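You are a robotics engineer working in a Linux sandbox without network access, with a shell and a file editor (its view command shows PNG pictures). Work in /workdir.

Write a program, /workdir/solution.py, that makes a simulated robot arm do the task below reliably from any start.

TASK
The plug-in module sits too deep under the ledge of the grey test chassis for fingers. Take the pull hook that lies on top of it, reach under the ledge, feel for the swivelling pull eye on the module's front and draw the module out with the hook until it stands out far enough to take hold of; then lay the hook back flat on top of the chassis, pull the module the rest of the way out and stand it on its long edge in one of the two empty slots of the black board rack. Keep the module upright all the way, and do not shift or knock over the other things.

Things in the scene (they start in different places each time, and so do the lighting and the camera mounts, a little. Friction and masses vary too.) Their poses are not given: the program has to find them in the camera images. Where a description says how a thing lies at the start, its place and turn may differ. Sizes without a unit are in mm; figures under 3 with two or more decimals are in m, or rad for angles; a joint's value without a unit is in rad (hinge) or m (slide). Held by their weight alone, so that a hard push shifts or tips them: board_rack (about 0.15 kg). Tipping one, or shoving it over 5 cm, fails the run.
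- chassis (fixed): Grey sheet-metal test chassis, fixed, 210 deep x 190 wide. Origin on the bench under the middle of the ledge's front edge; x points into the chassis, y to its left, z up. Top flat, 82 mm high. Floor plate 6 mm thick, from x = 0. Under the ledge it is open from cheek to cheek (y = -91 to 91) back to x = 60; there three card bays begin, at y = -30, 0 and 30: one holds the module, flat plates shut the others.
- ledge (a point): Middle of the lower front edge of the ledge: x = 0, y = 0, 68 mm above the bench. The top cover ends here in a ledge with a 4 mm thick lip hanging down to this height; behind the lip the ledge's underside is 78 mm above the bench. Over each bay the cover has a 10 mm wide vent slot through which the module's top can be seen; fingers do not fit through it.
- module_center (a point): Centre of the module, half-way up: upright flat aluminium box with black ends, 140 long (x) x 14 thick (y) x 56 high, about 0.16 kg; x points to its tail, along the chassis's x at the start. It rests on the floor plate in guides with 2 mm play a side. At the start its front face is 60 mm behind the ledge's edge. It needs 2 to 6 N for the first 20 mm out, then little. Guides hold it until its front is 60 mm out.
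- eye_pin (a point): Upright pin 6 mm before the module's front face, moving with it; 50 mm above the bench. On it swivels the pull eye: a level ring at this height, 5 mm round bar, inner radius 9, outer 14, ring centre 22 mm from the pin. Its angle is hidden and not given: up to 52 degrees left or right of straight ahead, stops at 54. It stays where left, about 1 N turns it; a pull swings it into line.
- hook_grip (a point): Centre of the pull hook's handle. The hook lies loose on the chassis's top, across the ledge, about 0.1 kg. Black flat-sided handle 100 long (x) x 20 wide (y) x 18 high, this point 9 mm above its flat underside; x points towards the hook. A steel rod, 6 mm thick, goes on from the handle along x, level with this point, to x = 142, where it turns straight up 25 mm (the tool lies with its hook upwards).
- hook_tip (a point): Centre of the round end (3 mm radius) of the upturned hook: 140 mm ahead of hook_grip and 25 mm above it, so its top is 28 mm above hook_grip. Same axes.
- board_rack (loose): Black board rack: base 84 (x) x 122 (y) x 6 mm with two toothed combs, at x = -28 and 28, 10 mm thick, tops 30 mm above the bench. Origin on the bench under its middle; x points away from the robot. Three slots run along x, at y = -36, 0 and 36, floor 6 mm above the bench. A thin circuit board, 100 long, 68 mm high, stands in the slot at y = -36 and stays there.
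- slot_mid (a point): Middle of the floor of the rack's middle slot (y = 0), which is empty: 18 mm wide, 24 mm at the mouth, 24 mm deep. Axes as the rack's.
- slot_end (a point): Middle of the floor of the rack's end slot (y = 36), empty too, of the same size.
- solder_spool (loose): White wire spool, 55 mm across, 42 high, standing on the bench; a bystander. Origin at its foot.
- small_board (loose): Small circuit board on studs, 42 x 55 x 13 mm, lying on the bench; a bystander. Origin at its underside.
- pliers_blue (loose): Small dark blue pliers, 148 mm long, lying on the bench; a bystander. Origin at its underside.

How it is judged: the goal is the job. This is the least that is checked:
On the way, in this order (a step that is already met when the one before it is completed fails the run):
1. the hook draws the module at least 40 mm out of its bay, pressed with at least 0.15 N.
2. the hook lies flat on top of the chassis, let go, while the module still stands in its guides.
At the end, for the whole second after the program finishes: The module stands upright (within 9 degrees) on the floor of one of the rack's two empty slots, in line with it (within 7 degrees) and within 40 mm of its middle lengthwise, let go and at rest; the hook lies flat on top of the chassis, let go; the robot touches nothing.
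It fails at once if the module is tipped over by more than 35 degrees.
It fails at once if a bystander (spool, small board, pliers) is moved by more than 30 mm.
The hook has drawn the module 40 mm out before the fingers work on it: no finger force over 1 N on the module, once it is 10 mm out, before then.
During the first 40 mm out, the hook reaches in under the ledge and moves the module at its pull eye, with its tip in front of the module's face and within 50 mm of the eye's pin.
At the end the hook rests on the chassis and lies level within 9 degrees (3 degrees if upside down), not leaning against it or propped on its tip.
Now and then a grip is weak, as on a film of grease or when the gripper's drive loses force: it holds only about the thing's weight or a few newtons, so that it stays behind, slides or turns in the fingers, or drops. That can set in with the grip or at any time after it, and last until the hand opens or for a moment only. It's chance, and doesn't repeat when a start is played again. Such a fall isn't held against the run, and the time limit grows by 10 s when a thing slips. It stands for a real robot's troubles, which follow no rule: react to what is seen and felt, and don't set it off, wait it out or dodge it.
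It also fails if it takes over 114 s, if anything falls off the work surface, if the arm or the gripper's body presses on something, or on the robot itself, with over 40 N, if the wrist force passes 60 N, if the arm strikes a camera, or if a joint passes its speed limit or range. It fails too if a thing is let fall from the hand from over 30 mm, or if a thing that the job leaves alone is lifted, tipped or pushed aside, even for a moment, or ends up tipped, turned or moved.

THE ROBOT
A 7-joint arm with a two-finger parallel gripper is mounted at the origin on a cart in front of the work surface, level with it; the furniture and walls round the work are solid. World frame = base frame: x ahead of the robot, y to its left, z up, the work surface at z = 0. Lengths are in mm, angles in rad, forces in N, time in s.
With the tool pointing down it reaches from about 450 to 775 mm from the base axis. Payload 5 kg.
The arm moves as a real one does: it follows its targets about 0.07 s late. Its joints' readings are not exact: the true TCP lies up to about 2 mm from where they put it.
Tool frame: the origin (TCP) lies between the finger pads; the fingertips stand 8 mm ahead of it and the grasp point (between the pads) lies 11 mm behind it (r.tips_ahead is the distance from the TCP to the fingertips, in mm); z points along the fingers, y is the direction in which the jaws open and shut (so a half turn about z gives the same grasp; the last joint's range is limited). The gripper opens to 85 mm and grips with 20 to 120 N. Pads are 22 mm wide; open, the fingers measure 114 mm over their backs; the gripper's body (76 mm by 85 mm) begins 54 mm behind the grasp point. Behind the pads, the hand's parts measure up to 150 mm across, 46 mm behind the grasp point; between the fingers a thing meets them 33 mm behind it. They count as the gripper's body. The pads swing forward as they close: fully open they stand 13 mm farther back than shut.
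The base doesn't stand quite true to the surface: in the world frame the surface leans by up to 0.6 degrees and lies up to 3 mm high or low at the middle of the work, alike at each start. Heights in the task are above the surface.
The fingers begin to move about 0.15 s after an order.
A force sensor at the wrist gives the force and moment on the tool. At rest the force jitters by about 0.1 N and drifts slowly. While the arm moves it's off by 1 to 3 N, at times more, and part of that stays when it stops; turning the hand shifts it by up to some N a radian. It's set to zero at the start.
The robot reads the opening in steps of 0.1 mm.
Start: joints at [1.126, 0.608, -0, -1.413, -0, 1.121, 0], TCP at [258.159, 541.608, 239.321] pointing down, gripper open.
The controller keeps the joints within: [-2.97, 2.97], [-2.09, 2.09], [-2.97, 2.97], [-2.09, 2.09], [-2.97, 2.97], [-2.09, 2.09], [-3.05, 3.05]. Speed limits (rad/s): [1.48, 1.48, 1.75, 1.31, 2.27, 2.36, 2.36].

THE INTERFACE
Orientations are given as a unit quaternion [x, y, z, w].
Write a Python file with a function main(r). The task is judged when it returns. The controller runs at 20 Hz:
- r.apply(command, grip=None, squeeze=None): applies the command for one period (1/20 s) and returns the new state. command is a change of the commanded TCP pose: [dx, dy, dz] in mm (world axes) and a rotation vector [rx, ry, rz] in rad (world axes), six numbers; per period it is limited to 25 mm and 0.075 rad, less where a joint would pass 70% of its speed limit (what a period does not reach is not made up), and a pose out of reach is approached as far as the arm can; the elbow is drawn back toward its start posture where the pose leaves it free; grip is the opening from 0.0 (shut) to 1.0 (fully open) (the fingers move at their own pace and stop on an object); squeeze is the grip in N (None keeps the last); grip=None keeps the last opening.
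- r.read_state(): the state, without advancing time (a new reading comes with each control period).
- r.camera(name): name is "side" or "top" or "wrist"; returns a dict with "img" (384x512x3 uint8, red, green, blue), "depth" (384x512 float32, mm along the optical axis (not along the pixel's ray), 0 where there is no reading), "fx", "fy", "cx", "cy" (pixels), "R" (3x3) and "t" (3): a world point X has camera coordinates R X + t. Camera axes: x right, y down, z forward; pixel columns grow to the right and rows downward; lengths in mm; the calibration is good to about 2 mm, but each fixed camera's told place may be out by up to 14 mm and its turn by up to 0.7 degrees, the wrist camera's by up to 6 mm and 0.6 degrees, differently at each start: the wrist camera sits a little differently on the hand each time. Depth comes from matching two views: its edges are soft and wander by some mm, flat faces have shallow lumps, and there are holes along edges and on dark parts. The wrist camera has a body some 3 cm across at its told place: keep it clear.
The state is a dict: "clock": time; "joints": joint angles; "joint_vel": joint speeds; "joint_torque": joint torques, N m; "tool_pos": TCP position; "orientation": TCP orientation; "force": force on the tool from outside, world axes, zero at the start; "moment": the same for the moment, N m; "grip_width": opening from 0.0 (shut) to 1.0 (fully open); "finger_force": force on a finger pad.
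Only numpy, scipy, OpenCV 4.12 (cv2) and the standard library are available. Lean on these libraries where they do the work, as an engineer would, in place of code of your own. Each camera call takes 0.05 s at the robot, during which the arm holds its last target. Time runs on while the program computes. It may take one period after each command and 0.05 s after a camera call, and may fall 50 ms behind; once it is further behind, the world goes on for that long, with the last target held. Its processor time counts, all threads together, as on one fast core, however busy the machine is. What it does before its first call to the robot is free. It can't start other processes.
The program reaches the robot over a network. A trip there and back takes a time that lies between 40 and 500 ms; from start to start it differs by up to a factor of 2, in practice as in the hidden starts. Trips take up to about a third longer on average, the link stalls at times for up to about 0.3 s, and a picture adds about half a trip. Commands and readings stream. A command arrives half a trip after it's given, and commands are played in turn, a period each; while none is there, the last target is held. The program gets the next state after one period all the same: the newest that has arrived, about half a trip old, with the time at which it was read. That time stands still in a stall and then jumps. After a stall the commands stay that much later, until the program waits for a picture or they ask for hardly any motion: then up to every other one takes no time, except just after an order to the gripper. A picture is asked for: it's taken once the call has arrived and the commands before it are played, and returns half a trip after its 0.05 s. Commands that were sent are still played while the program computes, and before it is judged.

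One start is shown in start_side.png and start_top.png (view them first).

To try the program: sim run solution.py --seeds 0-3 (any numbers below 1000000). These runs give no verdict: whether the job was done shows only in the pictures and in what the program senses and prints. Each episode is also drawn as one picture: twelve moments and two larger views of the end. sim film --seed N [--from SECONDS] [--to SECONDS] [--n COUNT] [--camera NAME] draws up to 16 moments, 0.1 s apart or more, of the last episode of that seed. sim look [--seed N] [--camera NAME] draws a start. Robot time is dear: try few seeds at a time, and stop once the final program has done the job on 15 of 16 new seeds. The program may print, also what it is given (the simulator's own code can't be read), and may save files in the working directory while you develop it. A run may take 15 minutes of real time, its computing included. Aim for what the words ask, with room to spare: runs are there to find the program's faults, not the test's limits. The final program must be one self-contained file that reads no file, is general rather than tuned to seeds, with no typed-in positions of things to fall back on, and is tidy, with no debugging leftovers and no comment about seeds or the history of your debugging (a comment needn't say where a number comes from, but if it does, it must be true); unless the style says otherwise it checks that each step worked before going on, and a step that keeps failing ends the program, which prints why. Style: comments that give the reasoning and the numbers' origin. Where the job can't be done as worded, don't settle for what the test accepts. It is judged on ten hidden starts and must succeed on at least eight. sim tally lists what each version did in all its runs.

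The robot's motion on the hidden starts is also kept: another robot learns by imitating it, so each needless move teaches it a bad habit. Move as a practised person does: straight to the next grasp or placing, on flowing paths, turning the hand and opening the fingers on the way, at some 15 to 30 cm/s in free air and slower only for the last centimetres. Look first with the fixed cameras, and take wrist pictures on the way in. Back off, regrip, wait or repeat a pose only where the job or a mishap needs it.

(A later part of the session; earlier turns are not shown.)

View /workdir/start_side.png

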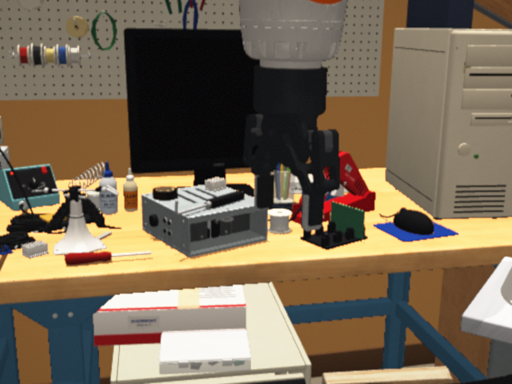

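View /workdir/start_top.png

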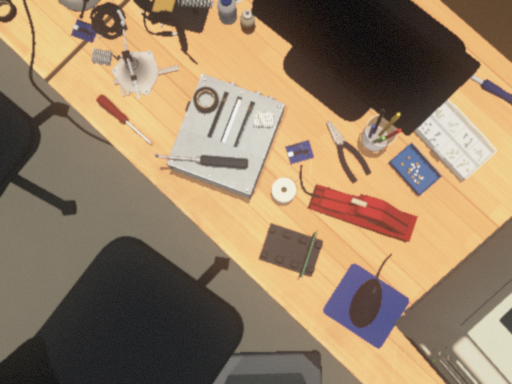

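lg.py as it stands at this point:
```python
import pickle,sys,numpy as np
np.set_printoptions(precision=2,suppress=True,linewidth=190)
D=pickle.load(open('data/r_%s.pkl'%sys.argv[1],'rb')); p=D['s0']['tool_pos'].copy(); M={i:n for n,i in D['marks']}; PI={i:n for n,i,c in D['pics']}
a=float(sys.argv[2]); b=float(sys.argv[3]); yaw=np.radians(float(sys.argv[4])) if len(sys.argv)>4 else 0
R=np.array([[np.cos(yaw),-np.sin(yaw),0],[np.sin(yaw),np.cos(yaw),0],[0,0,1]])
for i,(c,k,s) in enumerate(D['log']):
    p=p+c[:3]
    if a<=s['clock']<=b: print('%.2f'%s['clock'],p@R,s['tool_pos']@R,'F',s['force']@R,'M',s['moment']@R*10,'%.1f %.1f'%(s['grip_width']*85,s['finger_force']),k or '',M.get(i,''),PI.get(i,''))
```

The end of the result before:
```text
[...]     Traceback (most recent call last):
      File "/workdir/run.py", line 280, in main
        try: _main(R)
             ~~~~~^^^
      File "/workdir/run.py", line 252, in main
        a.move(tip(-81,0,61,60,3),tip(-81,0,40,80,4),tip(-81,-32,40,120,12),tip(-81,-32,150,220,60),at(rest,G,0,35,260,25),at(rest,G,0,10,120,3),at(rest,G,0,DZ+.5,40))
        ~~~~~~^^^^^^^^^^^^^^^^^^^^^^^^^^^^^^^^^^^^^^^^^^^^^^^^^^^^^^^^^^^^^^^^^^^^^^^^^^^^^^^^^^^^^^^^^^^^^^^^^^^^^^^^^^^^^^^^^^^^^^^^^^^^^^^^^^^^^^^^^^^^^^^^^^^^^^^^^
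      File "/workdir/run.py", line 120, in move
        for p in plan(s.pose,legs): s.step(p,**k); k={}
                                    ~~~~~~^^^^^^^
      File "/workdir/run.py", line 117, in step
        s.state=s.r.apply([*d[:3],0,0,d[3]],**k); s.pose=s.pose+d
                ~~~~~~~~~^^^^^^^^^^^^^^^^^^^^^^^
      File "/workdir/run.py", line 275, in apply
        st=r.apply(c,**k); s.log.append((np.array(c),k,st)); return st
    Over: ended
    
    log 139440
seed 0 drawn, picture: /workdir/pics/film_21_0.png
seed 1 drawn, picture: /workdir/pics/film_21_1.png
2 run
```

```bash
cd /workdir; cat > pv.py <<'E'
import pickle,sys,numpy as np,cv2
ims=[]
for k in sys.argv[1:]:
    D=pickle.load(open('data/r_%s.pkl'%k,'rb'))
    for n,i,c in D['pics'][2:]:
        im=(255*(c['img'][...,::-1]/255.)**.7).astype('u1'); cv2.putText(im,'%s %.1f'%(k,D['log'][i-1][2]['clock']),(5,20),0,.6,(0,0,255),2); ims.append(im)
while len(ims)%4: ims.append(ims[0]*0)
cv2.imwrite('a.png',np.vstack([np.hstack(ims[i:i+4]) for i in range(0,len(ims),4)]))
E
python3 pv.py 140527 139440; python3 lg.py 140527 5 23 -23.03 | awk 'NR%2==0 || /[a-z]{2}/' | cut -c1-170
```

View /workdir/a.png

```bash
cd /workdir; python3 lg.py 139440 5 23 -5.8 | awk 'NR%2==0 || /[a-z]{2}/' | cut -c1-170
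```

```text
5.10 [559.28 341.18  95.79] [559.29 341.18  95.79] F [-0.14 -0.04 -0.4 ] M [ 0.   -0.03  0.05] 23.6 0.0   
5.19 [559.28 341.18  95.79] [559.42 341.24  96.07] F [-0.87 -0.92  7.2 ] M [-1.46  2.12  0.02] 17.8 80.2   
5.30 [559.28 341.18  95.79] [559.43 341.24  96.08] F [-0.93 -0.78  7.07] M [-1.48  2.2  -0.  ] 17.8 80.2   
5.35 [559.28 341.18  96.67] [559.43 341.24  96.08] F [-0.91 -0.71  7.39] M [-1.47  2.21 -0.1 ] 17.8 80.2  lift 
5.39 [559.28 341.18  99.28] [559.43 341.25  96.08] F [-0.99 -0.9   7.22] M [-1.48  2.17 -0.03] 17.8 80.2   
5.49 [559.01 341.09 109.7 ] [559.43 341.24  96.08] F [-0.79 -0.88  7.31] M [-1.43  2.19 -0.09] 17.8 80.2   
5.60 [556.17 340.12 120.96] [559.18 341.13  97.18] F [-0.62 -0.22 -2.6 ] M [ 0.34  0.2  -0.04] 17.8 79.2   
5.69 [550.4  338.13 126.79] [559.02 341.04 103.5 ] F [ 0.31  0.08 -2.36] M [ 0.22 -0.11 -0.04] 17.8 79.2   
5.79 [540.58 334.77 127.64] [557.76 340.63 115.35] F [ 1.24 -0.47 -0.12] M [ 0.46 -0.5   0.04] 17.8 79.2   
5.89 [526.77 330.03 127.15] [553.8  339.28 124.13] F [ 1.41 -0.65  0.29] M [ 0.48 -0.77  0.01] 17.8 79.2   
6.00 [511.7  324.86 126.62] [545.35 336.38 127.64] F [ 1.59  1.67 -0.07] M [ 0.65 -0.63 -0.06] 17.8 79.2   
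6.10 [496.63 319.69 126.1 ] [533.16 332.2  127.34] F [ 0.92  1.27 -0.88] M [ 0.61 -0.45 -0.04] 17.8 79.2   
6.20 [481.55 314.52 125.57] [518.32 327.14 126.79] F [ 0.18 -0.12 -0.96] M [ 0.44 -0.23  0.  ] 17.8 79.2   
6.30 [466.48 309.35 125.04] [503.22 321.97 126.28] F [-0.45 -1.62 -1.26] M [ 0.36 -0.06  0.06] 17.8 79.2   
6.39 [451.41 304.18 124.51] [489.4  317.24 125.8 ] F [ 0.34 -0.32 -1.89] M [ 0.17 -0.37 -0.01] 17.8 79.2   
6.50 [436.34 299.01 123.98] [473.07 311.64 125.23] F [-1.   -1.17 -2.11] M [ 0.21 -0.25 -0.02] 17.8 79.2   
6.60 [421.27 293.84 123.46] [457.99 306.47 124.7 ] F [ 0.23 -1.03 -1.86] M [ 0.11 -0.41 -0.16] 17.8 79.2   
6.69 [406.19 288.67 122.93] [444.18 301.72 124.22] F [ 2.65  1.03 -0.93] M [ 0.21 -0.38 -0.02] 17.8 79.2   
6.79 [392.67 284.03 120.59] [429.11 296.55 123.7 ] F [ 0.56 -0.81 -1.87] M [ 0.08 -0.24  0.01] 17.8 79.2   
6.88 [383.38 280.84 113.14] [415.3  291.81 123.21] F [1.6  0.21 0.38] M [ 0.18 -0.48 -0.15] 17.8 79.2   
6.99 [377.34 278.77 100.9 ] [399.42 286.38 122.18] F [ 0.32 -0.66 -0.2 ] M [-0.22  0.11 -0.15] 17.8 79.2   
7.09 [374.15 277.68  82.98] [387.97 282.5  117.4 ] F [-1.06 -0.25  0.41] M [-0.17  0.28 -0.03] 17.8 79.2   
7.19 [373.74 277.54  63.06] [380.28 279.94 107.7 ] F [-0.37  0.01  0.6 ] M [-0.08  0.03 -0.13] 17.8 79.2   
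7.29 [373.74 277.54  45.72] [375.66 278.29  92.8 ] F [-0.67 -1.32 -0.7 ] M [-0.37  0.16 -0.04] 17.8 79.2   
7.39 [373.74 277.54  35.27] [373.92 277.71  73.56] F [-0.34  0.    0.51] M [-0.04 -0.22 -0.09] 17.8 79.2   
7.49 [373.74 277.54  31.79] [373.69 277.52  54.28] F [ 0.02  0.19 -1.37] M [-0.   -0.37  0.04] 17.8 79.2   
7.88 [374.63 277.54  31.79] [373.72 277.48  31.73] F [ 0.71 -0.13 -1.46] M [ 0.01 -0.5  -0.04] 17.8 79.2  in wrist
7.93 [377.22 277.54  31.79] [373.72 277.51  31.75] F [ 0.76  0.12 -1.6 ] M [ 0.02 -0.47  0.02] 17.8 79.2   
8.03 [387.38 277.54  31.79] [373.73 277.51  31.76] F [ 0.57 -0.28 -1.53] M [-0.02 -0.45  0.01] 17.8 79.2   
8.13 [399.34 277.54  31.79] [375.42 277.55  31.75] F [-0.78 -0.52 -1.67] M [-0.11  0.36 -0.04] 17.8 79.2   
8.22 [411.3  277.54  31.79] [382.32 277.58  31.75] F [-1.33 -0.19 -0.76] M [-0.13  0.48 -0.09] 17.8 79.2   
8.32 [423.26 277.54  31.79] [394.   277.57  31.77] F [ 1.04 -1.8  -0.61] M [-0.15 -0.46 -0.05] 17.8 79.2   
8.43 [434.96 277.54  31.79] [406.37 277.52  31.76] F [-0.52 -1.35 -1.4 ] M [-0.16 -0.1  -0.15] 17.8 79.2   
8.53 [441.25 279.59  31.79] [416.97 277.54  31.76] F [-0.16  0.26 -2.07] M [-0.24 -0.38 -0.07] 17.8 79.2   
8.63 [441.43 285.17  31.79] [429.88 277.54  31.76] F [ 1.22 -1.56 -2.4 ] M [-0.13 -0.48 -0.03] 17.8 79.2   
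8.73 [439.69 290.89  31.79] [439.14 278.26  31.77] F [ 2.5  -0.7  -1.05] M [-0.6  -1.35 -0.05] 17.8 79.2   
8.83 [437.95 296.61  31.79] [441.81 282.49  31.76] F [ 1.15 -0.72 -2.  ] M [-0.41 -0.93 -0.07] 17.8 79.2   
8.93 [436.21 302.33  31.79] [440.49 288.3   31.75] F [-0.42 -0.97 -1.19] M [-0.21 -0.43 -0.03] 17.8 79.2   
9.03 [434.47 308.05  31.79] [438.84 293.59  31.75] F [ 0.41 -1.08 -0.96] M [-0.26 -0.29 -0.11] 17.8 79.2   
9.13 [432.73 313.78  31.79] [436.95 299.8   31.75] F [ 0.78 -0.65 -1.12] M [-0.12 -0.43 -0.09] 17.8 79.2   
9.22 [431.74 317.04  31.79] [435.38 305.    31.75] F [ 0.49 -1.51 -1.84] M [-1.42 -0.86 -0.7 ] 17.8 79.2   
9.28 [431.68 316.87  30.94] [434.34 308.3   31.74] F [ 0.7  -1.93 -1.16] M [-2.64 -0.27 -1.53] 17.8 79.2  swept 
9.33 [431.49 316.4   28.5 ] [433.46 311.13  31.73] F [ 0.89 -1.54 -1.91] M [-2.55 -0.16 -1.45] 17.8 79.2   
9.43 [431.04 315.28  22.68] [432.05 315.74  31.74] F [-0.02 -0.43 -1.04] M [-1.59 -0.   -1.2 ] 17.8 79.2   
9.52 [431.39 316.23  18.95] [431.67 316.89  30.9 ] F [ 0.22 -0.95 -0.29] M [-1.49 -0.21 -0.9 ] 17.8 79.2   
9.62 [433.43 321.57  18.79] [431.32 316.03  26.53] F [ 1.1  -0.7  -3.14] M [-0.52 -0.33  0.02] 17.8 79.2   
9.73 [435.56 327.11  18.79] [431.09 315.33  22.41] F [ 0.77 -0.71 -1.41] M [-0.23 -0.63 -0.17] 17.8 79.2   
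9.83 [437.43 332.    19.41] [431.42 316.62  19.02] F [ 0.18 -1.27 -1.91] M [-0.79 -0.29 -0.11] 17.8 79.2   
9.93 [437.74 332.84  23.11] [433.5  321.8   18.71] F [-0.17 -0.52 -1.48] M [-0.13 -0.47 -0.1 ] 17.8 79.2   
10.03 [437.74 332.84  27.07] [435.48 326.95  18.75] F [-0.26  0.19 -2.61] M [-0.14 -0.37 -0.05] 17.8 79.2   
10.13 [437.74 332.84  31.03] [437.29 331.89  19.72] F [ 1.12  1.11 -2.73] M [ 0.65 -0.69 -0.09] 17.8 79.2   
10.23 [437.74 332.84  34.99] [437.68 332.83  23.25] F [-0.09 -0.22 -1.66] M [-0.06 -0.55 -0.16] 17.8 79.2   
10.33 [437.74 332.84  37.79] [437.71 332.81  27.25] F [ 0.95 -0.41 -1.83] M [-0.05 -0.49 -0.1 ] 17.8 79.2   
10.38 [437.05 332.33  37.79] [437.71 332.81  28.91] F [ 0.58 -0.6  -1.66] M [-0.12 -0.43 -0.05] 17.8 79.2  up 
10.43 [435.5  331.19  37.79] [437.71 332.82  30.9 ] F [ 0.72 -0.13 -1.51] M [-0.13 -0.51 -0.04] 17.8 79.2   
10.52 [432.32 328.87  37.79] [437.72 332.81  34.53] F [ 0.52 -0.38 -1.73] M [-0.15 -0.37  0.07] 17.8 79.2   
10.63 [429.18 326.49  37.79] [437.63 332.74  37.67] F [ 1.55 -0.28 -0.68] M [ 0.03 -0.79 -0.08] 17.8 79.2   
10.73 [426.12 324.01  37.79] [435.32 331.06  37.78] F [ 1.06 -0.49 -1.31] M [-0.18 -0.56 -0.03] 17.8 79.2   
10.82 [423.13 321.44  37.79] [432.37 328.9   37.75] F [ 0.7  -1.04 -1.47] M [-0.14 -0.4  -0.09] 17.8 79.2   
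10.93 [419.89 319.22  37.79] [429.23 326.53  37.76] F [ 0.92 -0.57 -1.89] M [ 0.25 -0.46  0.  ] 17.8 79.2   
11.03 [416.2  317.9   37.79] [426.04 323.88  37.79] F [ 2.89 -0.21 -1.4 ] M [ 0.58 -4.21  0.37] 17.8 79.2   
11.13 [412.28 317.54  37.79] [423.09 321.35  37.81] F [ 2.14 -0.34 -1.22] M [ 0.83 -3.67  0.73] 17.8 79.2   
11.23 [408.34 317.54  37.79] [419.83 319.2   37.82] F [ 2.19  0.47 -1.43] M [ 0.9  -4.5   0.76] 17.8 79.2   
11.33 [404.41 317.54  37.79] [416.12 317.96  37.82] F [ 1.98 -0.28 -1.62] M [ 1.03 -4.06  0.77] 17.8 79.2   
11.43 [400.47 317.54  37.79] [412.23 317.6   37.82] F [ 2.95  0.13 -2.19] M [ 1.17 -4.75  0.7 ] 17.8 79.2   
11.53 [396.53 317.54  37.79] [408.29 317.6   37.82] F [ 2.56  0.1  -1.3 ] M [ 1.33 -4.53  0.72] 17.8 79.2   
11.63 [393.74 317.54  37.79] [404.21 317.55  37.78] F [ 1.08 -0.73 -0.59] M [-0.01 -1.54 -0.01] 17.8 79.2   
12.05 [392.86 317.54  37.79] [393.77 317.52  37.78] F [ 1.49 -0.24 -1.63] M [-0.09 -1.9  -0.15] 17.8 79.2  pull1 wrist
12.10 [390.27 317.54  37.79] [393.77 317.52  37.78] F [ 1.57 -0.3  -1.66] M [-0.13 -1.8  -0.09] 17.8 79.2   
12.20 [380.13 317.54  37.79] [393.77 317.52  37.77] F [ 1.64 -0.15 -1.5 ] M [-0.12 -1.79 -0.09] 17.8 79.2   
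12.30 [368.18 317.54  37.79] [392.34 317.49  37.76] F [ 2.33 -0.1  -1.71] M [-0.02 -2.7  -0.07] 17.8 79.2   
12.41 [356.23 317.54  37.79] [384.93 317.5   37.77] F [ 1.93  0.07 -2.  ] M [ 0.43 -3.04  0.23] 17.8 79.2   
12.50 [344.28 317.54  37.79] [374.54 317.52  37.77] F [ 0.91  0.6  -1.61] M [-0.1  -1.74 -0.11] 17.8 79.2   
12.59 [332.33 317.54  37.79] [363.51 317.54  37.77] F [ 0.73  0.25 -1.54] M [ 0.07 -1.63 -0.06] 17.8 79.2   
12.70 [320.56 317.54  37.79] [350.55 317.55  37.77] F [ 1.29 -1.3  -1.39] M [-0.03 -1.55 -0.05] 17.8 79.2   
12.80 [313.63 317.54  37.79] [338.63 317.52  37.78] F [ 0.73 -0.11 -1.59] M [ 0.04 -1.74 -0.07] 17.8 79.2   
13.56 [313.61 317.54  37.79] [312.76 317.53  37.77] F [ 1.02 -0.37 -1.28] M [ 0.09 -1.27 -0.12] 17.8 79.2  pull2 side
13.66 [317.45 317.54  36.35] [312.76 317.53  37.77] F [ 1.22 -0.3  -1.31] M [-0.01 -1.24 -0.08] 17.8 79.2   
13.76 [317.74 317.54  29.58] [313.08 317.49  37.77] F [ 0.22 -0.33 -1.33] M [ 0.08 -0.59  0.01] 17.8 79.2   
13.86 [317.74 317.54  21.66] [316.07 317.6   37.28] F [ 0.18 -0.39 -0.53] M [ 0.03 -0.49 -0.06] 17.8 79.2   
13.95 [317.74 315.44  17.1 ] [317.81 317.61  33.47] F [-0.26 -0.9  -0.08] M [-0.11 -0.45  0.04] 17.8 79.2   
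14.04 [317.74 307.12  16.79] [317.8  317.55  26.48] F [ 0.11  0.13 -1.3 ] M [-0.08 -0.42 -0.04] 17.8 79.2   
14.16 [317.74 295.3   16.91] [317.68 316.69  18.66] F [ 0.15  0.97 -2.29] M [ 0.27 -0.41 -0.01] 17.8 79.2   
14.25 [317.74 287.81  20.63] [317.63 312.    16.78] F [ 0.8   1.21 -1.94] M [ 1.03 -0.45 -0.09] 17.8 79.2   
14.36 [317.74 285.54  30.04] [317.7  300.52  16.76] F [ 0.64 -0.39 -1.68] M [ 0.03 -0.4  -0.04] 17.8 79.2   
14.45 [317.74 285.54  46.46] [317.66 291.11  18.28] F [ 0.35 -1.47 -2.96] M [-1.03 -0.45 -0.07] 17.8 79.2   
14.56 [317.75 285.54  67.96] [317.65 285.88  25.31] F [ 0.64 -1.42 -3.06] M [-0.92 -0.34 -0.03] 17.8 79.2   
14.64 [319.4  285.92  89.49] [317.58 285.37  35.94] F [ 0.67 -0.85 -3.72] M [-0.29 -0.38 -0.07] 17.8 79.2   
14.76 [324.26 287.04 106.62] [317.68 285.47  58.34] F [ 0.32 -0.38 -1.67] M [-0.13 -0.5  -0.06] 17.8 79.2   
14.86 [332.05 288.84 118.29] [318.43 285.68  80.03] F [-0.68 -1.33 -2.59] M [-0.04 -0.13 -0.03] 17.8 79.2   
14.96 [343.43 291.47 125.28] [321.94 286.61  99.54] F [-0.47 -0.91  0.21] M [-0.01 -0.04 -0.01] 17.8 79.2   
15.06 [358.77 295.02 127.05] [328.44 288.13 113.55] F [-0.54 -0.44  0.13] M [-0.16 -0.05 -0.19] 17.8 79.2   
15.15 [374.65 298.69 127.15] [337.19 290.14 122.02] F [-1.79 -0.17 -0.78] M [-0.24  0.17 -0.08] 17.8 79.2   
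15.26 [390.53 302.36 127.25] [351.87 293.54 126.67] F [-0.3  -0.56 -1.09] M [-0.05 -0.18  0.01] 17.8 79.2   
15.36 [406.41 306.03 127.35] [367.66 297.14 127.15] F [ 1.13 -0.87 -2.26] M [ 0.1  -0.3  -0.07] 17.8 79.2   
15.45 [422.3  309.7  127.45] [382.2  300.46 127.18] F [ 0.57  1.03 -0.55] M [ 0.12 -0.23  0.  ] 17.8 79.2   
15.56 [438.18 313.37 127.55] [399.41 304.43 127.27] F [ 0.99 -1.22 -1.39] M [ 0.07 -0.46 -0.12] 17.8 79.2   
15.66 [454.06 317.04 127.65] [415.29 308.1  127.37] F [ 2.33 -0.21 -2.19] M [ 0.25 -0.35 -0.02] 17.8 79.2   
15.75 [469.95 320.71 127.75] [429.85 311.46 127.46] F [ 1.65  0.06 -1.57] M [ 0.18 -0.17 -0.03] 17.8 79.2   
15.86 [485.83 324.38 127.85] [447.06 315.44 127.56] F [ 0.51  0.97 -2.25] M [ 0.4  -0.16  0.02] 17.8 79.2   
15.96 [501.71 328.05 127.95] [462.95 319.11 127.66] F [ 0.21  0.74 -2.17] M [ 0.28 -0.16 -0.01] 17.8 79.2   
16.06 [517.6  331.72 128.05] [478.83 322.78 127.76] F [ 1.21 -0.06 -1.2 ] M [ 0.37 -0.09 -0.06] 17.8 79.2   
16.16 [532.92 335.26 128.15] [494.71 326.45 127.86] F [ 0.03 -0.14 -1.41] M [ 0.3  -0.02  0.01] 17.8 79.2   
16.26 [544.52 337.94 128.22] [510.6  330.12 127.96] F [ 0.38 -0.48 -2.22] M [0.29 0.09 0.05] 17.8 79.2   
16.35 [551.82 339.63 127.24] [525.07 333.46 128.05] F [ 0.66 -0.9  -1.59] M [ 0.23 -0.11  0.04] 17.8 79.2   
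16.40 [555.2  340.41 121.55] [532.4  335.13 128.09] F [-0.33 -1.34 -0.93] M [ 0.33 -0.49  0.06] 17.8 79.2   
16.56 [555.74 340.53 110.51] [549.02 338.92 127.9 ] F [ 0.18 -0.27 -1.15] M [ 0.44 -0.47 -0.01] 17.8 79.2   
16.66 [555.74 340.53 103.06] [552.95 339.91 126.01] F [-0.78  0.27  0.12] M [0.48 0.29 0.06] 17.8 79.2   
16.75 [555.74 340.53  99.1 ] [555.42 340.47 119.96] F [-0.07  0.3  -0.09] M [ 0.42 -0.19  0.02] 17.8 79.2   
16.85 [555.74 340.53  96.29] [555.75 340.51 109.3 ] F [ 0.29  0.04 -1.64] M [ 0.5   0.13 -0.08] 17.8 79.2   
16.91 [555.74 340.53  96.29] [555.6  340.44 104.58] F [ 0.49 -0.08 -2.85] M [0.2  0.05 0.05] 17.8 79.2 {'grip': 0.55} release 
16.94 [555.74 340.53  96.29] [555.59 340.43 102.76] F [ 0.07 -0.5  -2.64] M [0.27 0.05 0.02] 17.8 79.2   
17.06 [555.74 340.53  96.29] [555.68 340.5   98.13] F [ 0.3  -0.03 -1.29] M [0.53 0.03 0.04] 17.8 79.2   
17.16 [555.74 340.53  96.29] [555.64 340.46  96.25] F [-0.97 -0.41  4.26] M [-0.84  1.99 -0.09] 17.8 79.9   
17.24 [555.74 340.53  96.29] [555.72 340.51  96.27] F [-0.18  0.17 -1.09] M [0.34 0.08 0.08] 19.3 29.2   
17.36 [555.74 340.53  97.16] [555.74 340.53  96.28] F [-0.31 -0.08  0.16] M [ 0.07  0.14 -0.01] 36.0 0.0   
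17.45 [555.74 340.53 104.02] [555.74 340.53  96.29] F [-0.3   0.05  0.15] M [-0.06  0.13 -0.02] 46.6 0.0   
17.55 [555.72 340.52 116.9 ] [555.74 340.53  96.29] F [-0.1   0.14 -0.14] M [0.04 0.04 0.03] 46.7 0.0   
17.64 [554.84 340.24 125.64] [555.64 340.47  97.65] F [-0.11  0.47 -1.74] M [-0.07  0.08 -0.02] 46.7 0.0   
17.75 [552.73 339.56 129.01] [555.58 340.43 105.73] F [-0.64  0.03 -1.48] M [0.06 0.27 0.02] 46.7 0.0   
17.85 [549.   338.35 128.82] [555.62 340.48 118.14] F [0.14 1.08 0.32] M [ 0.13  0.   -0.01] 46.7 0.0   
17.96 [543.81 336.67 128.45] [554.57 340.16 126.72] F [-0.81  0.95  1.93] M [0.1  0.03 0.03] 46.7 0.0   
18.06 [538.33 334.89 128.06] [552.07 339.34 129.03] F [-0.03  0.41  0.43] M [ 0.24 -0.17  0.02] 46.7 0.0   
18.16 [532.84 333.11 127.68] [547.89 337.97 128.75] F [-0.03 -0.22 -1.1 ] M [ 0.17 -0.13  0.04] 46.7 0.0   
18.26 [527.36 331.34 127.29] [542.57 336.26 128.34] F [-0.04 -0.34 -0.48] M [ 0.11 -0.06  0.01] 46.7 0.0   
18.35 [521.87 329.56 126.91] [537.52 334.64 128.  ] F [0.51 0.32 0.7 ] M [-0.   -0.03 -0.04] 46.7 0.0   
18.45 [516.39 327.78 126.52] [532.04 332.87 127.61] F [-0.45  0.03  0.01] M [ 0.11 -0.05 -0.1 ] 46.7 0.0   
18.56 [510.9  326.01 126.13] [526.09 330.94 127.19] F [-1.18 -0.39  1.37] M [-0.01 -0.12  0.04] 46.7 0.0   
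18.66 [505.42 324.23 125.75] [520.61 329.16 126.81] F [ 0.63  0.3  -0.83] M [ 0.12 -0.08 -0.12] 46.7 0.0   
18.76 [499.93 322.45 125.36] [515.13 327.39 126.42] F [0.6  0.05 0.9 ] M [ 0.05 -0.11 -0.06] 46.7 0.0   
18.85 [494.45 320.68 124.97] [510.1  325.75 126.07] F [-0.21  0.64 -0.62] M [-0.11 -0.17 -0.17] 46.7 0.0   
18.96 [489.7  319.14 124.64] [504.16 323.84 125.65] F [ 0.61  0.6  -0.11] M [-0.1  -0.35 -0.06] 46.7 0.0   
19.06 [486.53 318.11 124.42] [498.67 322.05 125.26] F [ 0.56 -0.66 -0.02] M [-0.08 -0.27 -0.22] 46.7 0.0   
19.15 [484.95 317.6  124.31] [493.71 320.45 124.91] F [ 0.25 -1.51  0.27] M [-0.13 -0.12 -0.08] 46.7 0.0   
19.62 [484.74 317.48 123.42] [484.74 317.52 124.29] F [0.87 0.07 0.12] M [-0.01 -0.34 -0.07] 46.7 0.0   wrist
19.72 [484.74 317.06 116.6 ] [484.74 317.53 124.29] F [0.77 0.02 0.18] M [ 0.01 -0.29 -0.05] 46.7 0.0   
19.82 [484.74 316.21 102.94] [484.73 317.59 124.05] F [ 0.76 -0.32  0.71] M [-0.05 -0.27 -0.02] 46.7 0.0   
19.92 [484.74 315.11  85.2 ] [484.88 317.38 120.19] F [ 0.89 -0.7   1.5 ] M [ 0.07 -0.34 -0.05] 46.7 0.0   
20.02 [484.74 314.21  70.52] [484.91 316.72 109.51] F [ 0.23 -0.16  0.06] M [-0.02 -0.08 -0.07] 46.7 0.0   
20.12 [484.74 314.    61.21] [484.86 315.58  91.64] F [ 1.2  -1.01  0.23] M [-0.01 -0.17 -0.05] 46.7 0.0   
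20.23 [484.74 314.    52.31] [484.67 314.46  75.31] F [ 0.12 -0.5  -2.11] M [ 0.07 -0.49 -0.07] 46.7 0.0   
20.32 [484.74 314.    43.71] [484.68 313.98  65.07] F [ 0.89 -0.23 -0.46] M [-0.13 -0.19 -0.02] 46.7 0.0   
20.43 [484.74 314.    40.29] [484.74 313.98  56.19] F [ 0.74 -0.03 -0.09] M [-0.08 -0.34 -0.08] 46.7 0.0   
20.47 [484.74 314.    40.29] [484.75 313.99  52.49] F [ 0.44 -0.58 -0.01] M [ 0.09 -0.28 -0.12] 46.7 0.0 {'grip': 0, 'squeeze': 80} grasp2 
20.52 [484.74 314.    40.29] [484.74 313.99  48.1 ] F [ 0.07 -0.88  0.01] M [-0.14 -0.13 -0.13] 46.7 0.0   
20.62 [484.74 314.    40.29] [484.61 313.92  41.51] F [ 0.91 -0.14 -1.68] M [-0.03 -0.21 -0.06] 46.7 0.0   
20.72 [484.74 314.    40.29] [484.65 313.93  40.18] F [ 0.71 -0.24 -0.4 ] M [-0.12 -0.2  -0.08] 46.7 0.0   
20.82 [484.74 314.    40.29] [484.73 313.99  40.27] F [ 0.65 -0.36 -0.13] M [-0.13 -0.18 -0.08] 38.4 0.0   
20.92 [484.74 314.    40.29] [484.74 314.    40.28] F [ 0.44 -0.17 -0.15] M [-0.02 -0.14 -0.08] 24.8 0.0   
21.02 [484.74 314.    40.29] [484.84 314.23  40.43] F [0.07 1.11 4.29] M [ 2.95 -0.41  1.84] 12.9 77.5   
21.12 [484.74 314.    40.29] [484.86 314.22  40.44] F [0.12 1.48 3.52] M [ 3.78 -0.6   1.86] 12.9 77.3   
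21.18 [483.87 314.    40.3 ] [484.85 314.22  40.44] F [0.16 1.32 3.72] M [ 3.75 -0.51  1.78] 12.9 77.3  pull3 
21.22 [481.32 314.    40.34] [484.86 314.22  40.44] F [0.45 1.36 3.75] M [ 3.79 -0.62  1.8 ] 12.9 77.3   
21.32 [471.28 314.    40.49] [484.86 314.22  40.44] F [0.44 1.31 3.53] M [ 3.73 -0.66  1.74] 12.9 77.3   
21.42 [459.4  314.    40.66] [483.78 314.24  40.43] F [3.24 2.57 1.17] M [ 5.18 -4.39  1.92] 12.9 77.1   
21.52 [447.22 314.    40.82] [476.39 314.18  40.49] F [ 1.73  2.11 -0.56] M [ 5.4  -3.15  2.21] 12.9 76.9   
21.62 [432.44 314.    40.95] [464.75 314.15  40.6 ] F [ 1.73  1.52 -1.48] M [ 3.57 -1.6   1.66] 12.9 76.9   
21.72 [417.6  314.    41.08] [453.67 314.02  40.71] F [ 0.99 -0.42 -1.73] M [-0.04 -0.35 -0.05] 12.9 77.3   
21.82 [403.5 314.   41.2] [440.18 313.96  40.82] F [ 1.89  0.61 -2.26] M [ 0.02  0.07 -0.04] 12.9 77.3   
21.93 [395.32 313.77  42.28] [424.06 313.98  40.95] F [ 0.76  0.75 -0.78] M [ 0.11  0.54 -0.09] 12.9 77.3   
22.02 [392.7  312.34  48.44] [409.38 313.98  41.08] F [-0.38 -0.15 -2.37] M [-0.22  1.14 -0.05] 12.9 77.3   
22.12 [391.51 309.32  61.36] [398.86 313.94  41.37] F [-0.45 -0.36 -3.36] M [ 0.07  1.85 -0.1 ] 12.9 77.3   
22.22 [391.7  303.23  74.73] [393.39 313.13  44.63] F [-0.44  0.03 -4.13] M [0.23 1.58 0.04] 12.9 77.3   
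22.32 [394.66 293.91  82.11] [391.91 310.87  53.97] F [ 0.66  1.26 -3.59] M [ 0.25  0.77 -0.03] 12.9 77.3   
22.43 [400.9  280.    84.31] [391.29 306.17  69.25] F [ 0.03  0.94 -1.58] M [0.53 0.88 0.01] 12.9 77.3   
22.52 [409.78 261.51  84.32] [393.15 298.4   79.25] F [-0.05  0.9  -1.51] M [ 0.43  0.94 -0.16] 12.9 77.3
```

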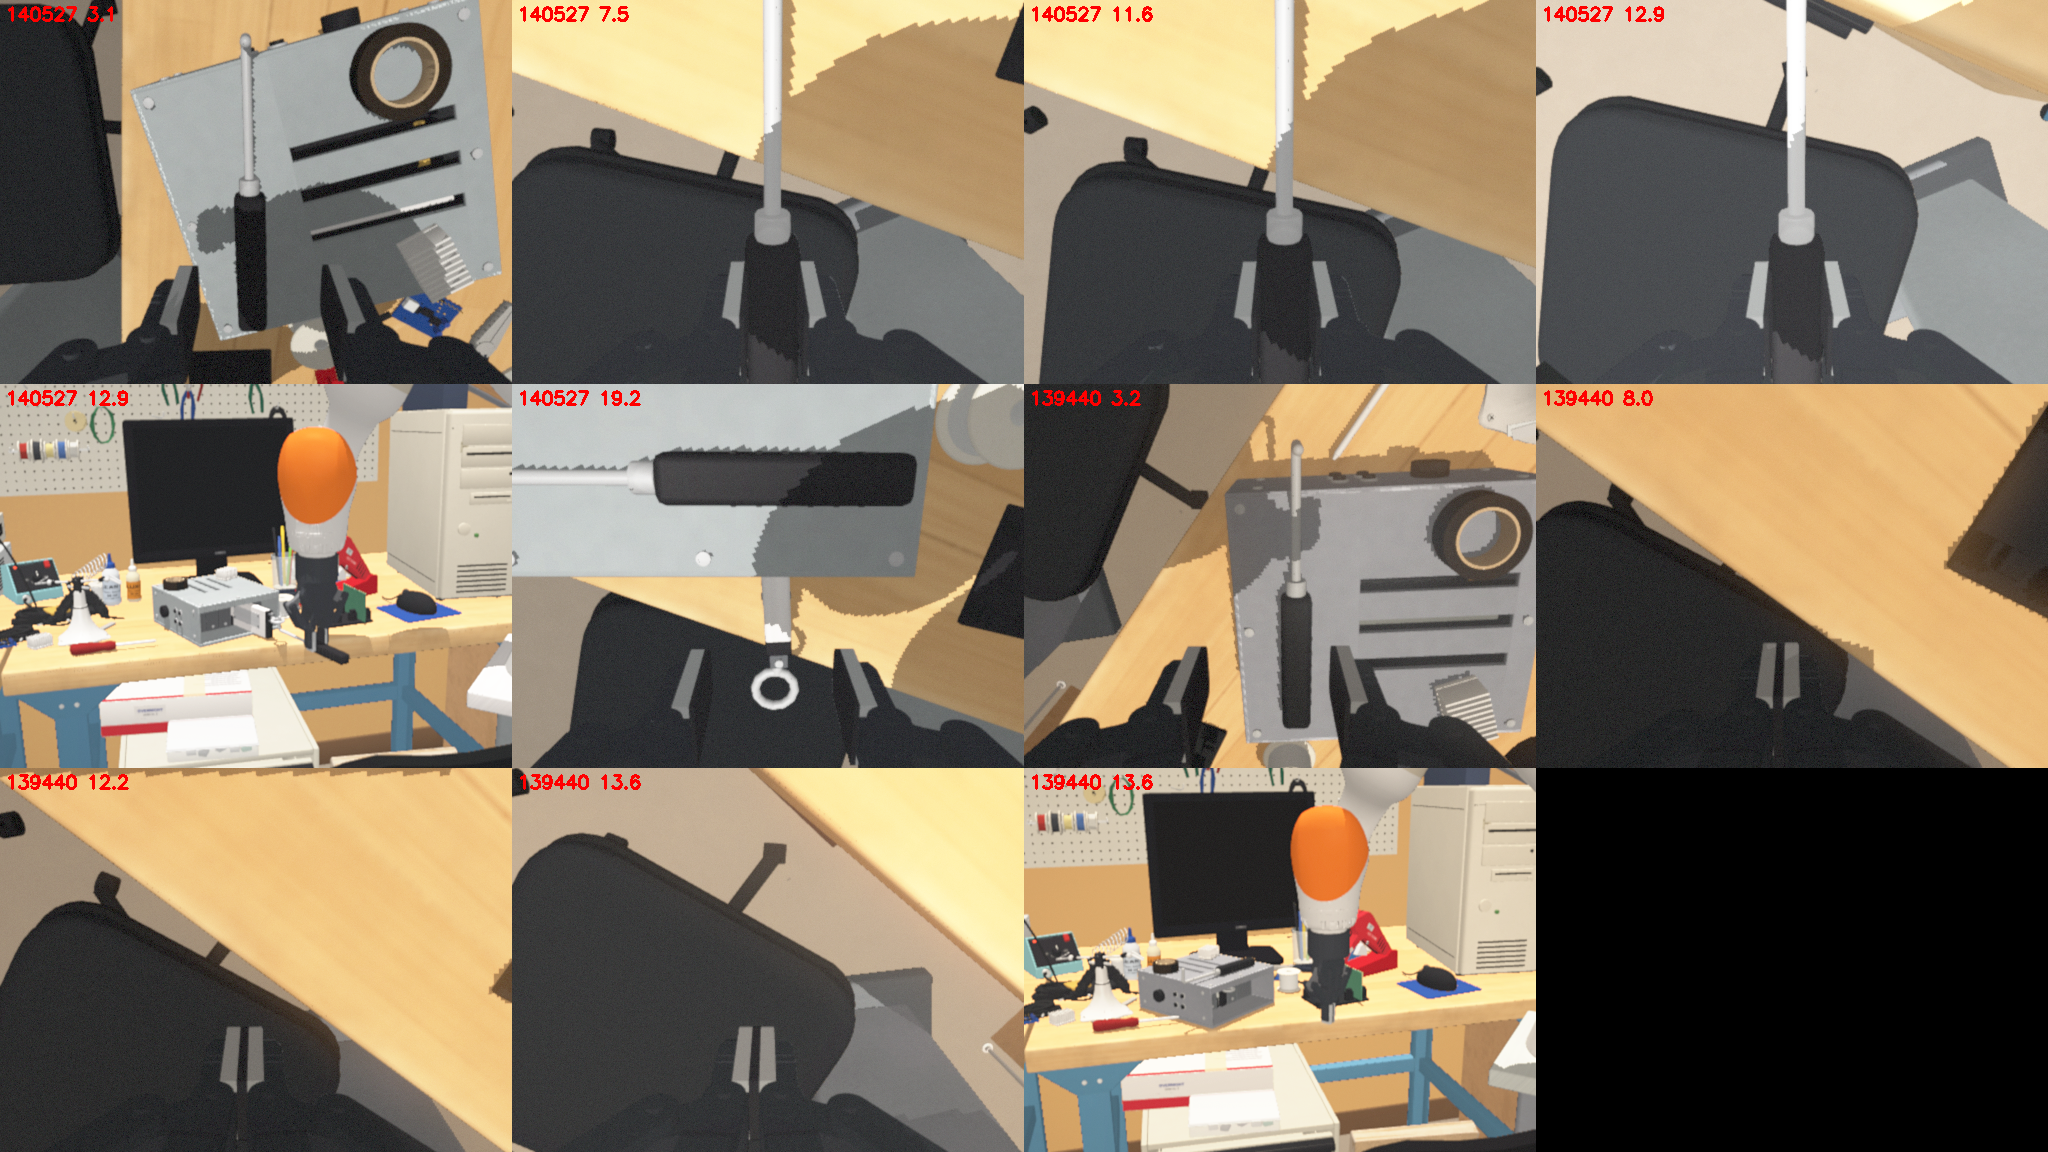

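```text
5.07 [660.69 213.26  95.82] [660.72 213.24 106.95] F [-0.32 -0.01  0.15] M [ 0.   -0.03 -0.01] 46.7 0.0   
5.17 [660.69 213.26  95.82] [660.62 213.22  98.98] F [-0.03  0.27 -0.42] M [ 0.17 -0.05 -0.09] 46.7 0.0   
5.27 [660.69 213.26  95.82] [660.54 213.22  95.78] F [ 0.17  0.8  -0.75] M [ 0.07 -0.01  0.06] 46.7 0.0   
5.37 [660.69 213.26  95.82] [660.66 213.26  95.75] F [0.26 0.69 0.33] M [ 0.17 -0.11 -0.06] 45.4 0.0   
5.47 [660.69 213.26  95.82] [660.68 213.26  95.81] F [0.09 0.68 0.21] M [ 0.15  0.06 -0.01] 31.0 0.0   
5.55 [660.69 213.26  95.82] [660.68 213.26  95.83] F [-2.58 -0.47 26.  ] M [-3.18  7.1  -0.29] 18.8 38.1   
5.67 [660.69 213.26  96.67] [660.84 213.3   96.11] F [-0.68  0.15  6.65] M [-0.58  1.75 -0.16] 17.8 80.6  lift 
5.77 [660.69 213.26 103.37] [660.84 213.32  96.1 ] F [-0.51  0.39  6.26] M [-0.07  1.32 -0.18] 17.8 80.7   
5.87 [659.61 212.97 115.65] [660.74 213.28  95.89] F [0.32 0.58 0.47] M [ 0.31 -0.35  0.03] 19.7 5.5   
5.96 [656.06 212.02 124.13] [660.67 213.26  95.98] F [-0.13  0.42 -1.02] M [ 0.14 -0.23  0.07] 19.7 4.7   
6.05 [649.63 210.3  127.78] [660.53 213.21  98.69] F [ 0.65 -0.15 -1.52] M [ 0.13 -0.16 -0.01] 19.7 4.3   
6.16 [639.6  207.62 127.55] [660.2  213.2  108.85] F [ 1.25  0.88 -1.52] M [ 0.05 -0.68  0.16] 19.7 2.1   
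6.27 [626.74 204.18 127.08] [657.88 212.5  120.8 ] F [0.47 0.62 1.54] M [ 0.08 -0.32  0.02] 5.5 0.0   
6.37 [613.62 200.66 126.61] [652.87 211.16 126.65] F [ 0.39  0.64 -0.16] M [ 0.13 -0.28 -0.05] 0.0 0.0   
6.47 [600.49 197.15 126.13] [644.38 208.9  127.78] F [ 1.04  0.3  -0.57] M [ 0.02 -0.3  -0.07] 0.0 0.0   
6.57 [587.37 193.64 125.65] [632.51 205.73 127.28] F [-0.2   0.99  0.1 ] M [-0.01 -0.16  0.09] 0.0 0.0   
6.67 [574.24 190.12 125.18] [619.4  202.24 126.81] F [-0.38 -0.57  0.78] M [0.12 0.03 0.11] 0.0 0.0   
6.77 [561.12 186.61 124.7 ] [606.27 198.73 126.35] F [ 0.03 -0.25  0.53] M [0.08 0.02 0.02] 0.0 0.0   
6.87 [547.99 183.1  124.22] [593.14 195.21 125.87] F [ 1.13  1.23 -0.14] M [0.04 0.03 0.01] 0.0 0.0   
6.96 [534.86 179.58 123.75] [581.1  191.99 125.43] F [-1.68  0.97  0.36] M [ 0.06  0.01 -0.08] 0.0 0.0   
7.07 [521.74 176.07 123.27] [566.89 188.18 124.91] F [ 0.6  -0.66  0.05] M [-0.01 -0.04  0.02] 0.0 0.0   
7.16 [508.61 172.56 122.79] [554.86 184.95 124.48] F [-1.13  2.14 -0.1 ] M [-0.05  0.1   0.07] 0.0 0.0   
7.27 [497.33 169.54 119.87] [540.64 181.15 123.96] F [ 0.11 -1.21 -0.41] M [-0.07 -0.12 -0.12] 0.0 0.0   
7.37 [489.64 167.48 112.03] [527.51 177.63 123.48] F [-1.07 -0.46  0.92] M [ 0.15 -0.05  0.09] 0.0 0.0   
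7.47 [484.63 166.14  99.52] [514.39 174.12 123.01] F [ 0.74 -0.59  1.39] M [ 0.13  0.18 -0.03] 0.0 0.0   
7.56 [482.08 165.45  81.55] [503.   171.08 121.83] F [-1.36 -0.67  0.65] M [-0.02  0.41  0.06] 0.0 0.0   
7.65 [481.81 165.38  61.99] [494.18 168.74 117.17] F [-1.26 -1.17  1.45] M [-0.01  0.45 -0.06] 0.0 0.0   
7.77 [481.81 165.38  45.24] [486.77 166.74 105.46] F [-0.4  -1.13  2.13] M [-0.18  0.09 -0.02] 0.0 0.0   
7.86 [481.81 165.38  35.18] [483.35 165.84  91.38] F [-1.64  0.24  0.7 ] M [0.04 0.29 0.02] 0.0 0.0   
7.97 [481.81 165.38  31.82] [481.96 165.46  70.68] F [0.22 0.66 0.43] M [-0.09  0.07 -0.04] 0.0 0.0   
8.48 [482.69 165.38  31.82] [481.8  165.37  31.8 ] F [-0.48 -0.02  0.09] M [ 0.09  0.06 -0.13] 0.0 0.0  in wrist
8.53 [485.28 165.38  31.82] [481.8  165.38  31.81] F [-0.56 -0.01  0.03] M [ 0.06 -0.07 -0.11] 0.0 0.0   
8.63 [495.44 165.38  31.82] [481.81 165.38  31.82] F [-0.65 -0.03  0.25] M [ 0.12 -0.    0.  ] 0.0 0.0   
8.72 [507.4  165.38  31.82] [481.81 165.38  31.82] F [-0.61 -0.03  0.1 ] M [-0.02  0.   -0.1 ] 0.0 0.0   
8.83 [519.36 165.38  31.82] [483.54 165.43  31.8 ] F [-1.7  -0.35  0.33] M [-0.06  0.56 -0.  ] 0.0 0.0   
8.93 [531.32 165.38  31.82] [491.35 165.45  31.82] F [-2.15  0.29 -1.16] M [ 0.05  0.54 -0.05] 0.0 0.0   
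9.02 [543.03 165.38  31.82] [500.7  165.41  31.85] F [-0.82 -0.6  -0.65] M [ 0.06  0.2  -0.07] 0.0 0.0   
9.12 [549.32 167.44  31.82] [513.1  165.41  31.82] F [-0.98  0.2   0.66] M [ 0.    0.09 -0.1 ] 0.0 0.0   
9.23 [549.49 173.02  31.82] [526.08 165.4   31.82] F [0.06 0.32 0.44] M [0.02 0.11 0.06] 0.0 0.0   
9.32 [547.75 178.74  31.82] [537.01 165.4   31.82] F [-0.67  0.21  0.18] M [ 0.09 -0.03  0.01] 0.0 0.0   
9.43 [546.01 184.46  31.82] [547.2  166.12  31.83] F [ 0.75 -0.61  0.22] M [-0.43 -0.58 -0.01] 0.0 0.0   
9.53 [544.27 190.18  31.82] [549.86 170.34  31.81] F [-0.07 -0.06 -0.05] M [-0.16 -0.43  0.02] 0.0 0.0   
9.62 [542.53 195.9   31.82] [548.71 175.69  31.8 ] F [-0.32 -0.32  0.58] M [-0.04 -0.02  0.  ] 0.0 0.0   
9.73 [540.79 201.63  31.82] [546.8  181.95  31.81] F [-0.06  0.07  0.45] M [-0.01 -0.   -0.  ] 0.0 0.0   
9.83 [539.8  204.88  31.82] [545.04 187.67  31.82] F [-0.15 -0.23  0.23] M [ 0.04  0.1  -0.09] 0.0 0.0   
9.88 [539.74 204.72  30.96] [544.31 190.05  31.82] F [-0.33 -0.16  0.24] M [ 0.1   0.06 -0.01] 0.0 0.0  swept 
9.93 [539.55 204.25  28.53] [543.44 192.91  31.82] F [-0.72  0.02 -0.31] M [-0.03  0.05 -0.11] 0.0 0.0   
10.03 [539.1  203.13  22.71] [541.56 199.11  31.82] F [ 0.03 -0.19 -0.06] M [-0.11  0.04  0.06] 0.0 0.0   
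10.12 [539.45 204.08  18.98] [540.15 203.73  31.82] F [-0.33  1.15  0.51] M [ 0.54  0.13 -0.02] 0.0 0.0   
10.23 [541.49 209.42  18.82] [539.77 204.77  30.47] F [0.07 0.2  1.77] M [ 0.25  0.06 -0.03] 0.0 0.0   
10.33 [543.61 214.96  18.82] [539.36 203.69  25.34] F [ 0.21 -0.27  0.09] M [0.02 0.04 0.  ] 0.0 0.0   
10.43 [545.48 219.85  19.44] [539.08 203.12  20.5 ] F [-0.62 -0.69 -0.01] M [-0.57  0.17 -0.02] 0.0 0.0   
10.53 [545.8  220.69  23.14] [540.13 206.    18.82] F [-0.48 -0.84 -0.29] M [-0.24  0.13  0.06] 0.0 0.0   
10.63 [545.8  220.69  27.1 ] [542.5  212.03  18.8 ] F [-0.03 -0.14 -0.74] M [0.01 0.08 0.07] 0.0 0.0   
10.73 [545.8  220.69  31.06] [544.56 217.5   18.92] F [-0.31  0.21 -0.57] M [ 0.23 -0.18  0.02] 0.0 0.0   
10.83 [545.8  220.69  35.01] [545.63 220.53  21.07] F [-0.49  1.46 -0.26] M [ 0.41 -0.18  0.16] 0.0 0.0   
10.93 [545.8  220.69  37.82] [545.78 220.72  24.65] F [-0.02  0.16 -0.17] M [0.15 0.13 0.01] 0.0 0.0   
10.98 [545.11 220.18  37.82] [545.8  220.7   26.99] F [-0.17  0.07  0.21] M [ 0.02  0.04 -0.  ] 0.0 0.0  up 
11.03 [543.55 219.04  37.82] [545.8  220.69  28.98] F [-0.48  0.06  0.18] M [-0.02  0.06  0.04] 0.0 0.0   
11.12 [540.37 216.72  37.82] [545.8  220.68  32.29] F [-0.15  0.17 -0.17] M [ 0.05  0.1  -0.  ] 0.0 0.0   
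11.23 [537.24 214.34  37.82] [545.84 220.7   36.68] F [-0.49  0.07  0.74] M [ 0.05  0.05 -0.06] 0.0 0.0   
11.33 [534.18 211.86  37.82] [545.02 220.12  37.85] F [0.25 1.04 0.09] M [ 0.22 -0.36 -0.01] 0.0 0.0   
11.43 [531.19 209.29  37.82] [542.06 217.96  37.82] F [-0.56 -0.35 -0.53] M [ 0.06  0.07 -0.07] 0.0 0.0   
11.53 [527.95 207.07  37.82] [538.87 215.6   37.81] F [ 0.02 -0.48 -0.05] M [-0.    0.01  0.1 ] 0.0 0.0   
11.63 [524.26 205.74  37.82] [535.77 213.17  37.82] F [-0.75 -0.03 -0.08] M [ 0.06  0.17 -0.02] 0.0 0.0   
11.73 [520.34 205.38  37.82] [532.75 210.64  37.82] F [-0.03 -0.13 -0.35] M [ 0.09  0.13 -0.13] 0.0 0.0   
11.83 [516.4  205.38  37.82] [529.69 208.16  37.82] F [-0.23 -0.3   0.69] M [-0.09 -0.08 -0.06] 0.0 0.0   
11.93 [512.46 205.38  37.82] [526.23 206.33  37.82] F [ 0.26 -0.35  0.39] M [-0.11 -0.04 -0.05] 0.0 0.0   
12.03 [508.53 205.38  37.82] [522.39 205.5   37.82] F [ 0.4  -0.3   0.12] M [ 0.01  0.02 -0.07] 0.0 0.0   
12.12 [504.59 205.38  37.82] [518.79 205.37  37.82] F [ 0.29  0.17 -0.34] M [ 0.01  0.06 -0.05] 0.0 0.0   
12.22 [501.8  205.38  37.82] [514.86 205.38  37.82] F [-0.54  0.66  0.72] M [-0.05 -0.02  0.03] 0.0 0.0   
12.77 [500.92 205.38  37.82] [501.8  205.38  37.82] F [-0.48  0.37  0.47] M [0.01 0.11 0.11] 0.0 0.0  pull1 wrist
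12.82 [498.33 205.38  37.82] [501.8  205.38  37.82] F [-0.34  0.5   0.43] M [-0.02 -0.05  0.14] 0.0 0.0   
12.92 [488.19 205.38  37.82] [501.8  205.38  37.82] F [-0.55  0.46  0.52] M [0.05 0.01 0.13] 0.0 0.0   
13.02 [476.24 205.38  37.82] [501.79 205.38  37.82] F [0.07 0.37 0.38] M [ 0.  -0.3  0. ] 0.0 0.0   
13.12 [464.29 205.38  37.82] [499.98 205.36  37.81] F [0.98 0.91 0.45] M [ 0.04 -0.67  0.06] 0.0 0.0   
13.21 [452.34 205.38  37.82] [493.17 205.34  37.81] F [1.13 0.48 1.13] M [-0.01 -0.62 -0.  ] 0.0 0.0   
13.32 [440.39 205.38  37.82] [481.74 205.39  37.8 ] F [ 1.51  1.26 -0.08] M [ 0.1  -0.63  0.13] 0.0 0.0   
13.42 [428.62 205.38  37.82] [470.58 205.38  37.82] F [-0.43 -0.42 -0.47] M [ 0.01 -0.05 -0.06] 0.0 0.0   
13.50 [421.69 205.38  37.82] [460.59 205.39  37.81] F [-0.81  0.32  0.2 ] M [-0.07 -0.05  0.11] 0.0 0.0   
14.55 [421.66 205.38  37.82] [420.8  205.38  37.82] F [-0.5   0.35 -0.33] M [-0.04  0.04  0.06] 0.0 0.0  pull2 side
14.65 [425.5  205.38  36.4 ] [420.81 205.38  37.82] F [-0.44  0.18 -0.23] M [0.04 0.13 0.02] 0.0 0.0   
14.74 [425.8  205.38  29.67] [420.8  205.38  37.82] F [-0.57  0.26 -0.15] M [0.03 0.12 0.08] 0.0 0.0   
14.85 [425.8  205.38  21.78] [421.23 205.35  37.82] F [-0.84  0.49  0.14] M [-0.05  0.17  0.01] 0.0 0.0   
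14.95 [425.8  203.35  17.15] [424.34 205.46  37.21] F [-0.2   0.    0.01] M [ 0.14 -0.42 -0.01] 0.0 0.0   
15.05 [425.8  195.19  16.82] [425.94 205.43  33.01] F [-0.26  0.37  0.9 ] M [-0.02 -0.12 -0.01] 0.0 0.0   
15.15 [425.81 183.4   16.91] [425.86 205.38  25.28] F [-0.51 -0.63 -0.04] M [-0.04  0.01 -0.02] 0.0 0.0   
15.25 [425.81 175.77  20.49] [425.73 204.61  18.76] F [-0.52  1.04 -1.45] M [0.43 0.09 0.01] 0.0 0.0   
15.34 [425.81 173.38  29.67] [425.66 200.05  16.82] F [-0.17  1.11 -1.1 ] M [0.78 0.08 0.05] 0.0 0.0   
15.45 [425.81 173.38  45.8 ] [425.78 188.67  16.81] F [-0.81  0.04  0.2 ] M [0.17 0.01 0.01] 0.0 0.0   
15.55 [425.81 173.38  67.16] [425.69 178.54  18.54] F [-1.01 -0.65 -0.87] M [-0.55  0.24  0.04] 0.0 0.0   
15.65 [427.34 173.54  88.66] [425.72 173.92  24.55] F [-0.69 -0.56 -2.12] M [-0.24 -0.11  0.07] 0.0 0.0   
15.75 [432.09 174.04 106.  ] [425.68 173.28  36.79] F [-0.56  1.32 -2.81] M [ 0.14 -0.04  0.12] 0.0 0.0   
15.84 [439.77 174.84 117.86] [425.7  173.33  54.05] F [-0.62 -0.64 -1.17] M [ 0.07  0.16 -0.02] 0.0 0.0   
15.95 [450.99 176.02 125.06] [426.31 173.42  77.43] F [-0.39 -0.57  0.2 ] M [-0.03  0.41 -0.05] 0.0 0.0   
16.05 [466.26 177.63 127.07] [429.48 173.84  97.42] F [-1.34 -0.38  0.1 ] M [0.08 0.43 0.05] 0.0 0.0   
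16.15 [482.22 179.31 127.17] [435.64 174.5  112.09] F [-1.51  0.11  0.66] M [ 0.12  0.4  -0.04] 0.0 0.0   
16.25 [498.17 180.98 127.27] [444.91 175.48 121.73] F [-1.67  0.69 -0.08] M [-0.06  0.51  0.02] 0.0 0.0   
16.33 [514.13 182.66 127.37] [455.65 176.6  126.03] F [-0.94 -0.18  1.93] M [-0.01  0.47 -0.03] 0.0 0.0   
16.45 [530.08 184.34 127.48] [473.92 178.5  127.21] F [-0.29  0.71 -0.36] M [0.   0.03 0.07] 0.0 0.0   
16.55 [546.04 186.01 127.58] [489.85 180.14 127.24] F [-0.59 -0.42 -0.82] M [-0.02 -0.13  0.06] 0.0 0.0   
16.65 [561.99 187.69 127.68] [505.8  181.82 127.33] F [-0.45 -0.37  0.17] M [-0.07 -0.1   0.1 ] 0.0 0.0   
16.74 [577.95 189.37 127.78] [520.43 183.35 127.42] F [-0.4   1.49  0.34] M [-0.05 -0.02 -0.  ] 0.0 0.0   
16.85 [593.9  191.05 127.88] [537.71 185.17 127.53] F [ 0.72  0.15 -1.17] M [0.15 0.08 0.07] 0.0 0.0   
16.94 [609.85 192.72 127.98] [552.34 186.71 127.62] F [0.51 0.05 1.58] M [-0.03 -0.01  0.03] 0.0 0.0   
17.04 [625.81 194.4  128.08] [568.3  188.39 127.72] F [-0.19  0.11 -0.06] M [-0.06  0.1   0.07] 0.0 0.0   
17.15 [641.15 196.01 128.18] [585.58 190.2  127.83] F [ 0.74  1.52 -0.5 ] M [0.04 0.02 0.09] 0.0 0.0   
17.23 [652.69 197.23 128.25] [598.88 191.6  127.92] F [ 0.33 -0.28 -1.  ] M [-0.1   0.1   0.01] 0.0 0.0   
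17.35 [659.94 197.99 127.2 ] [617.5  193.56 128.04] F [ 0.1  -0.54 -1.56] M [ 0.03  0.03 -0.02] 0.0 0.0   
17.45 [663.28 198.34 121.45] [633.35 195.22 128.14] F [0.35 0.51 1.07] M [-0.07 -0.24  0.16] 0.0 0.0   
17.55 [663.8  198.39 110.42] [647.01 196.61 128.18] F [ 1.19  1.33 -1.27] M [ 0.1  -0.48  0.03] 0.0 0.0   
17.64 [663.8  198.39 103.05] [655.92 197.62 128.16] F [0.23 0.47 0.38] M [ 0.1  -0.43  0.03] 0.0 0.0   
17.75 [663.8  198.39  99.11] [661.93 198.2  124.89] F [0.46 0.98 1.6 ] M [ 0.11 -0.46  0.02] 0.0 0.0
```

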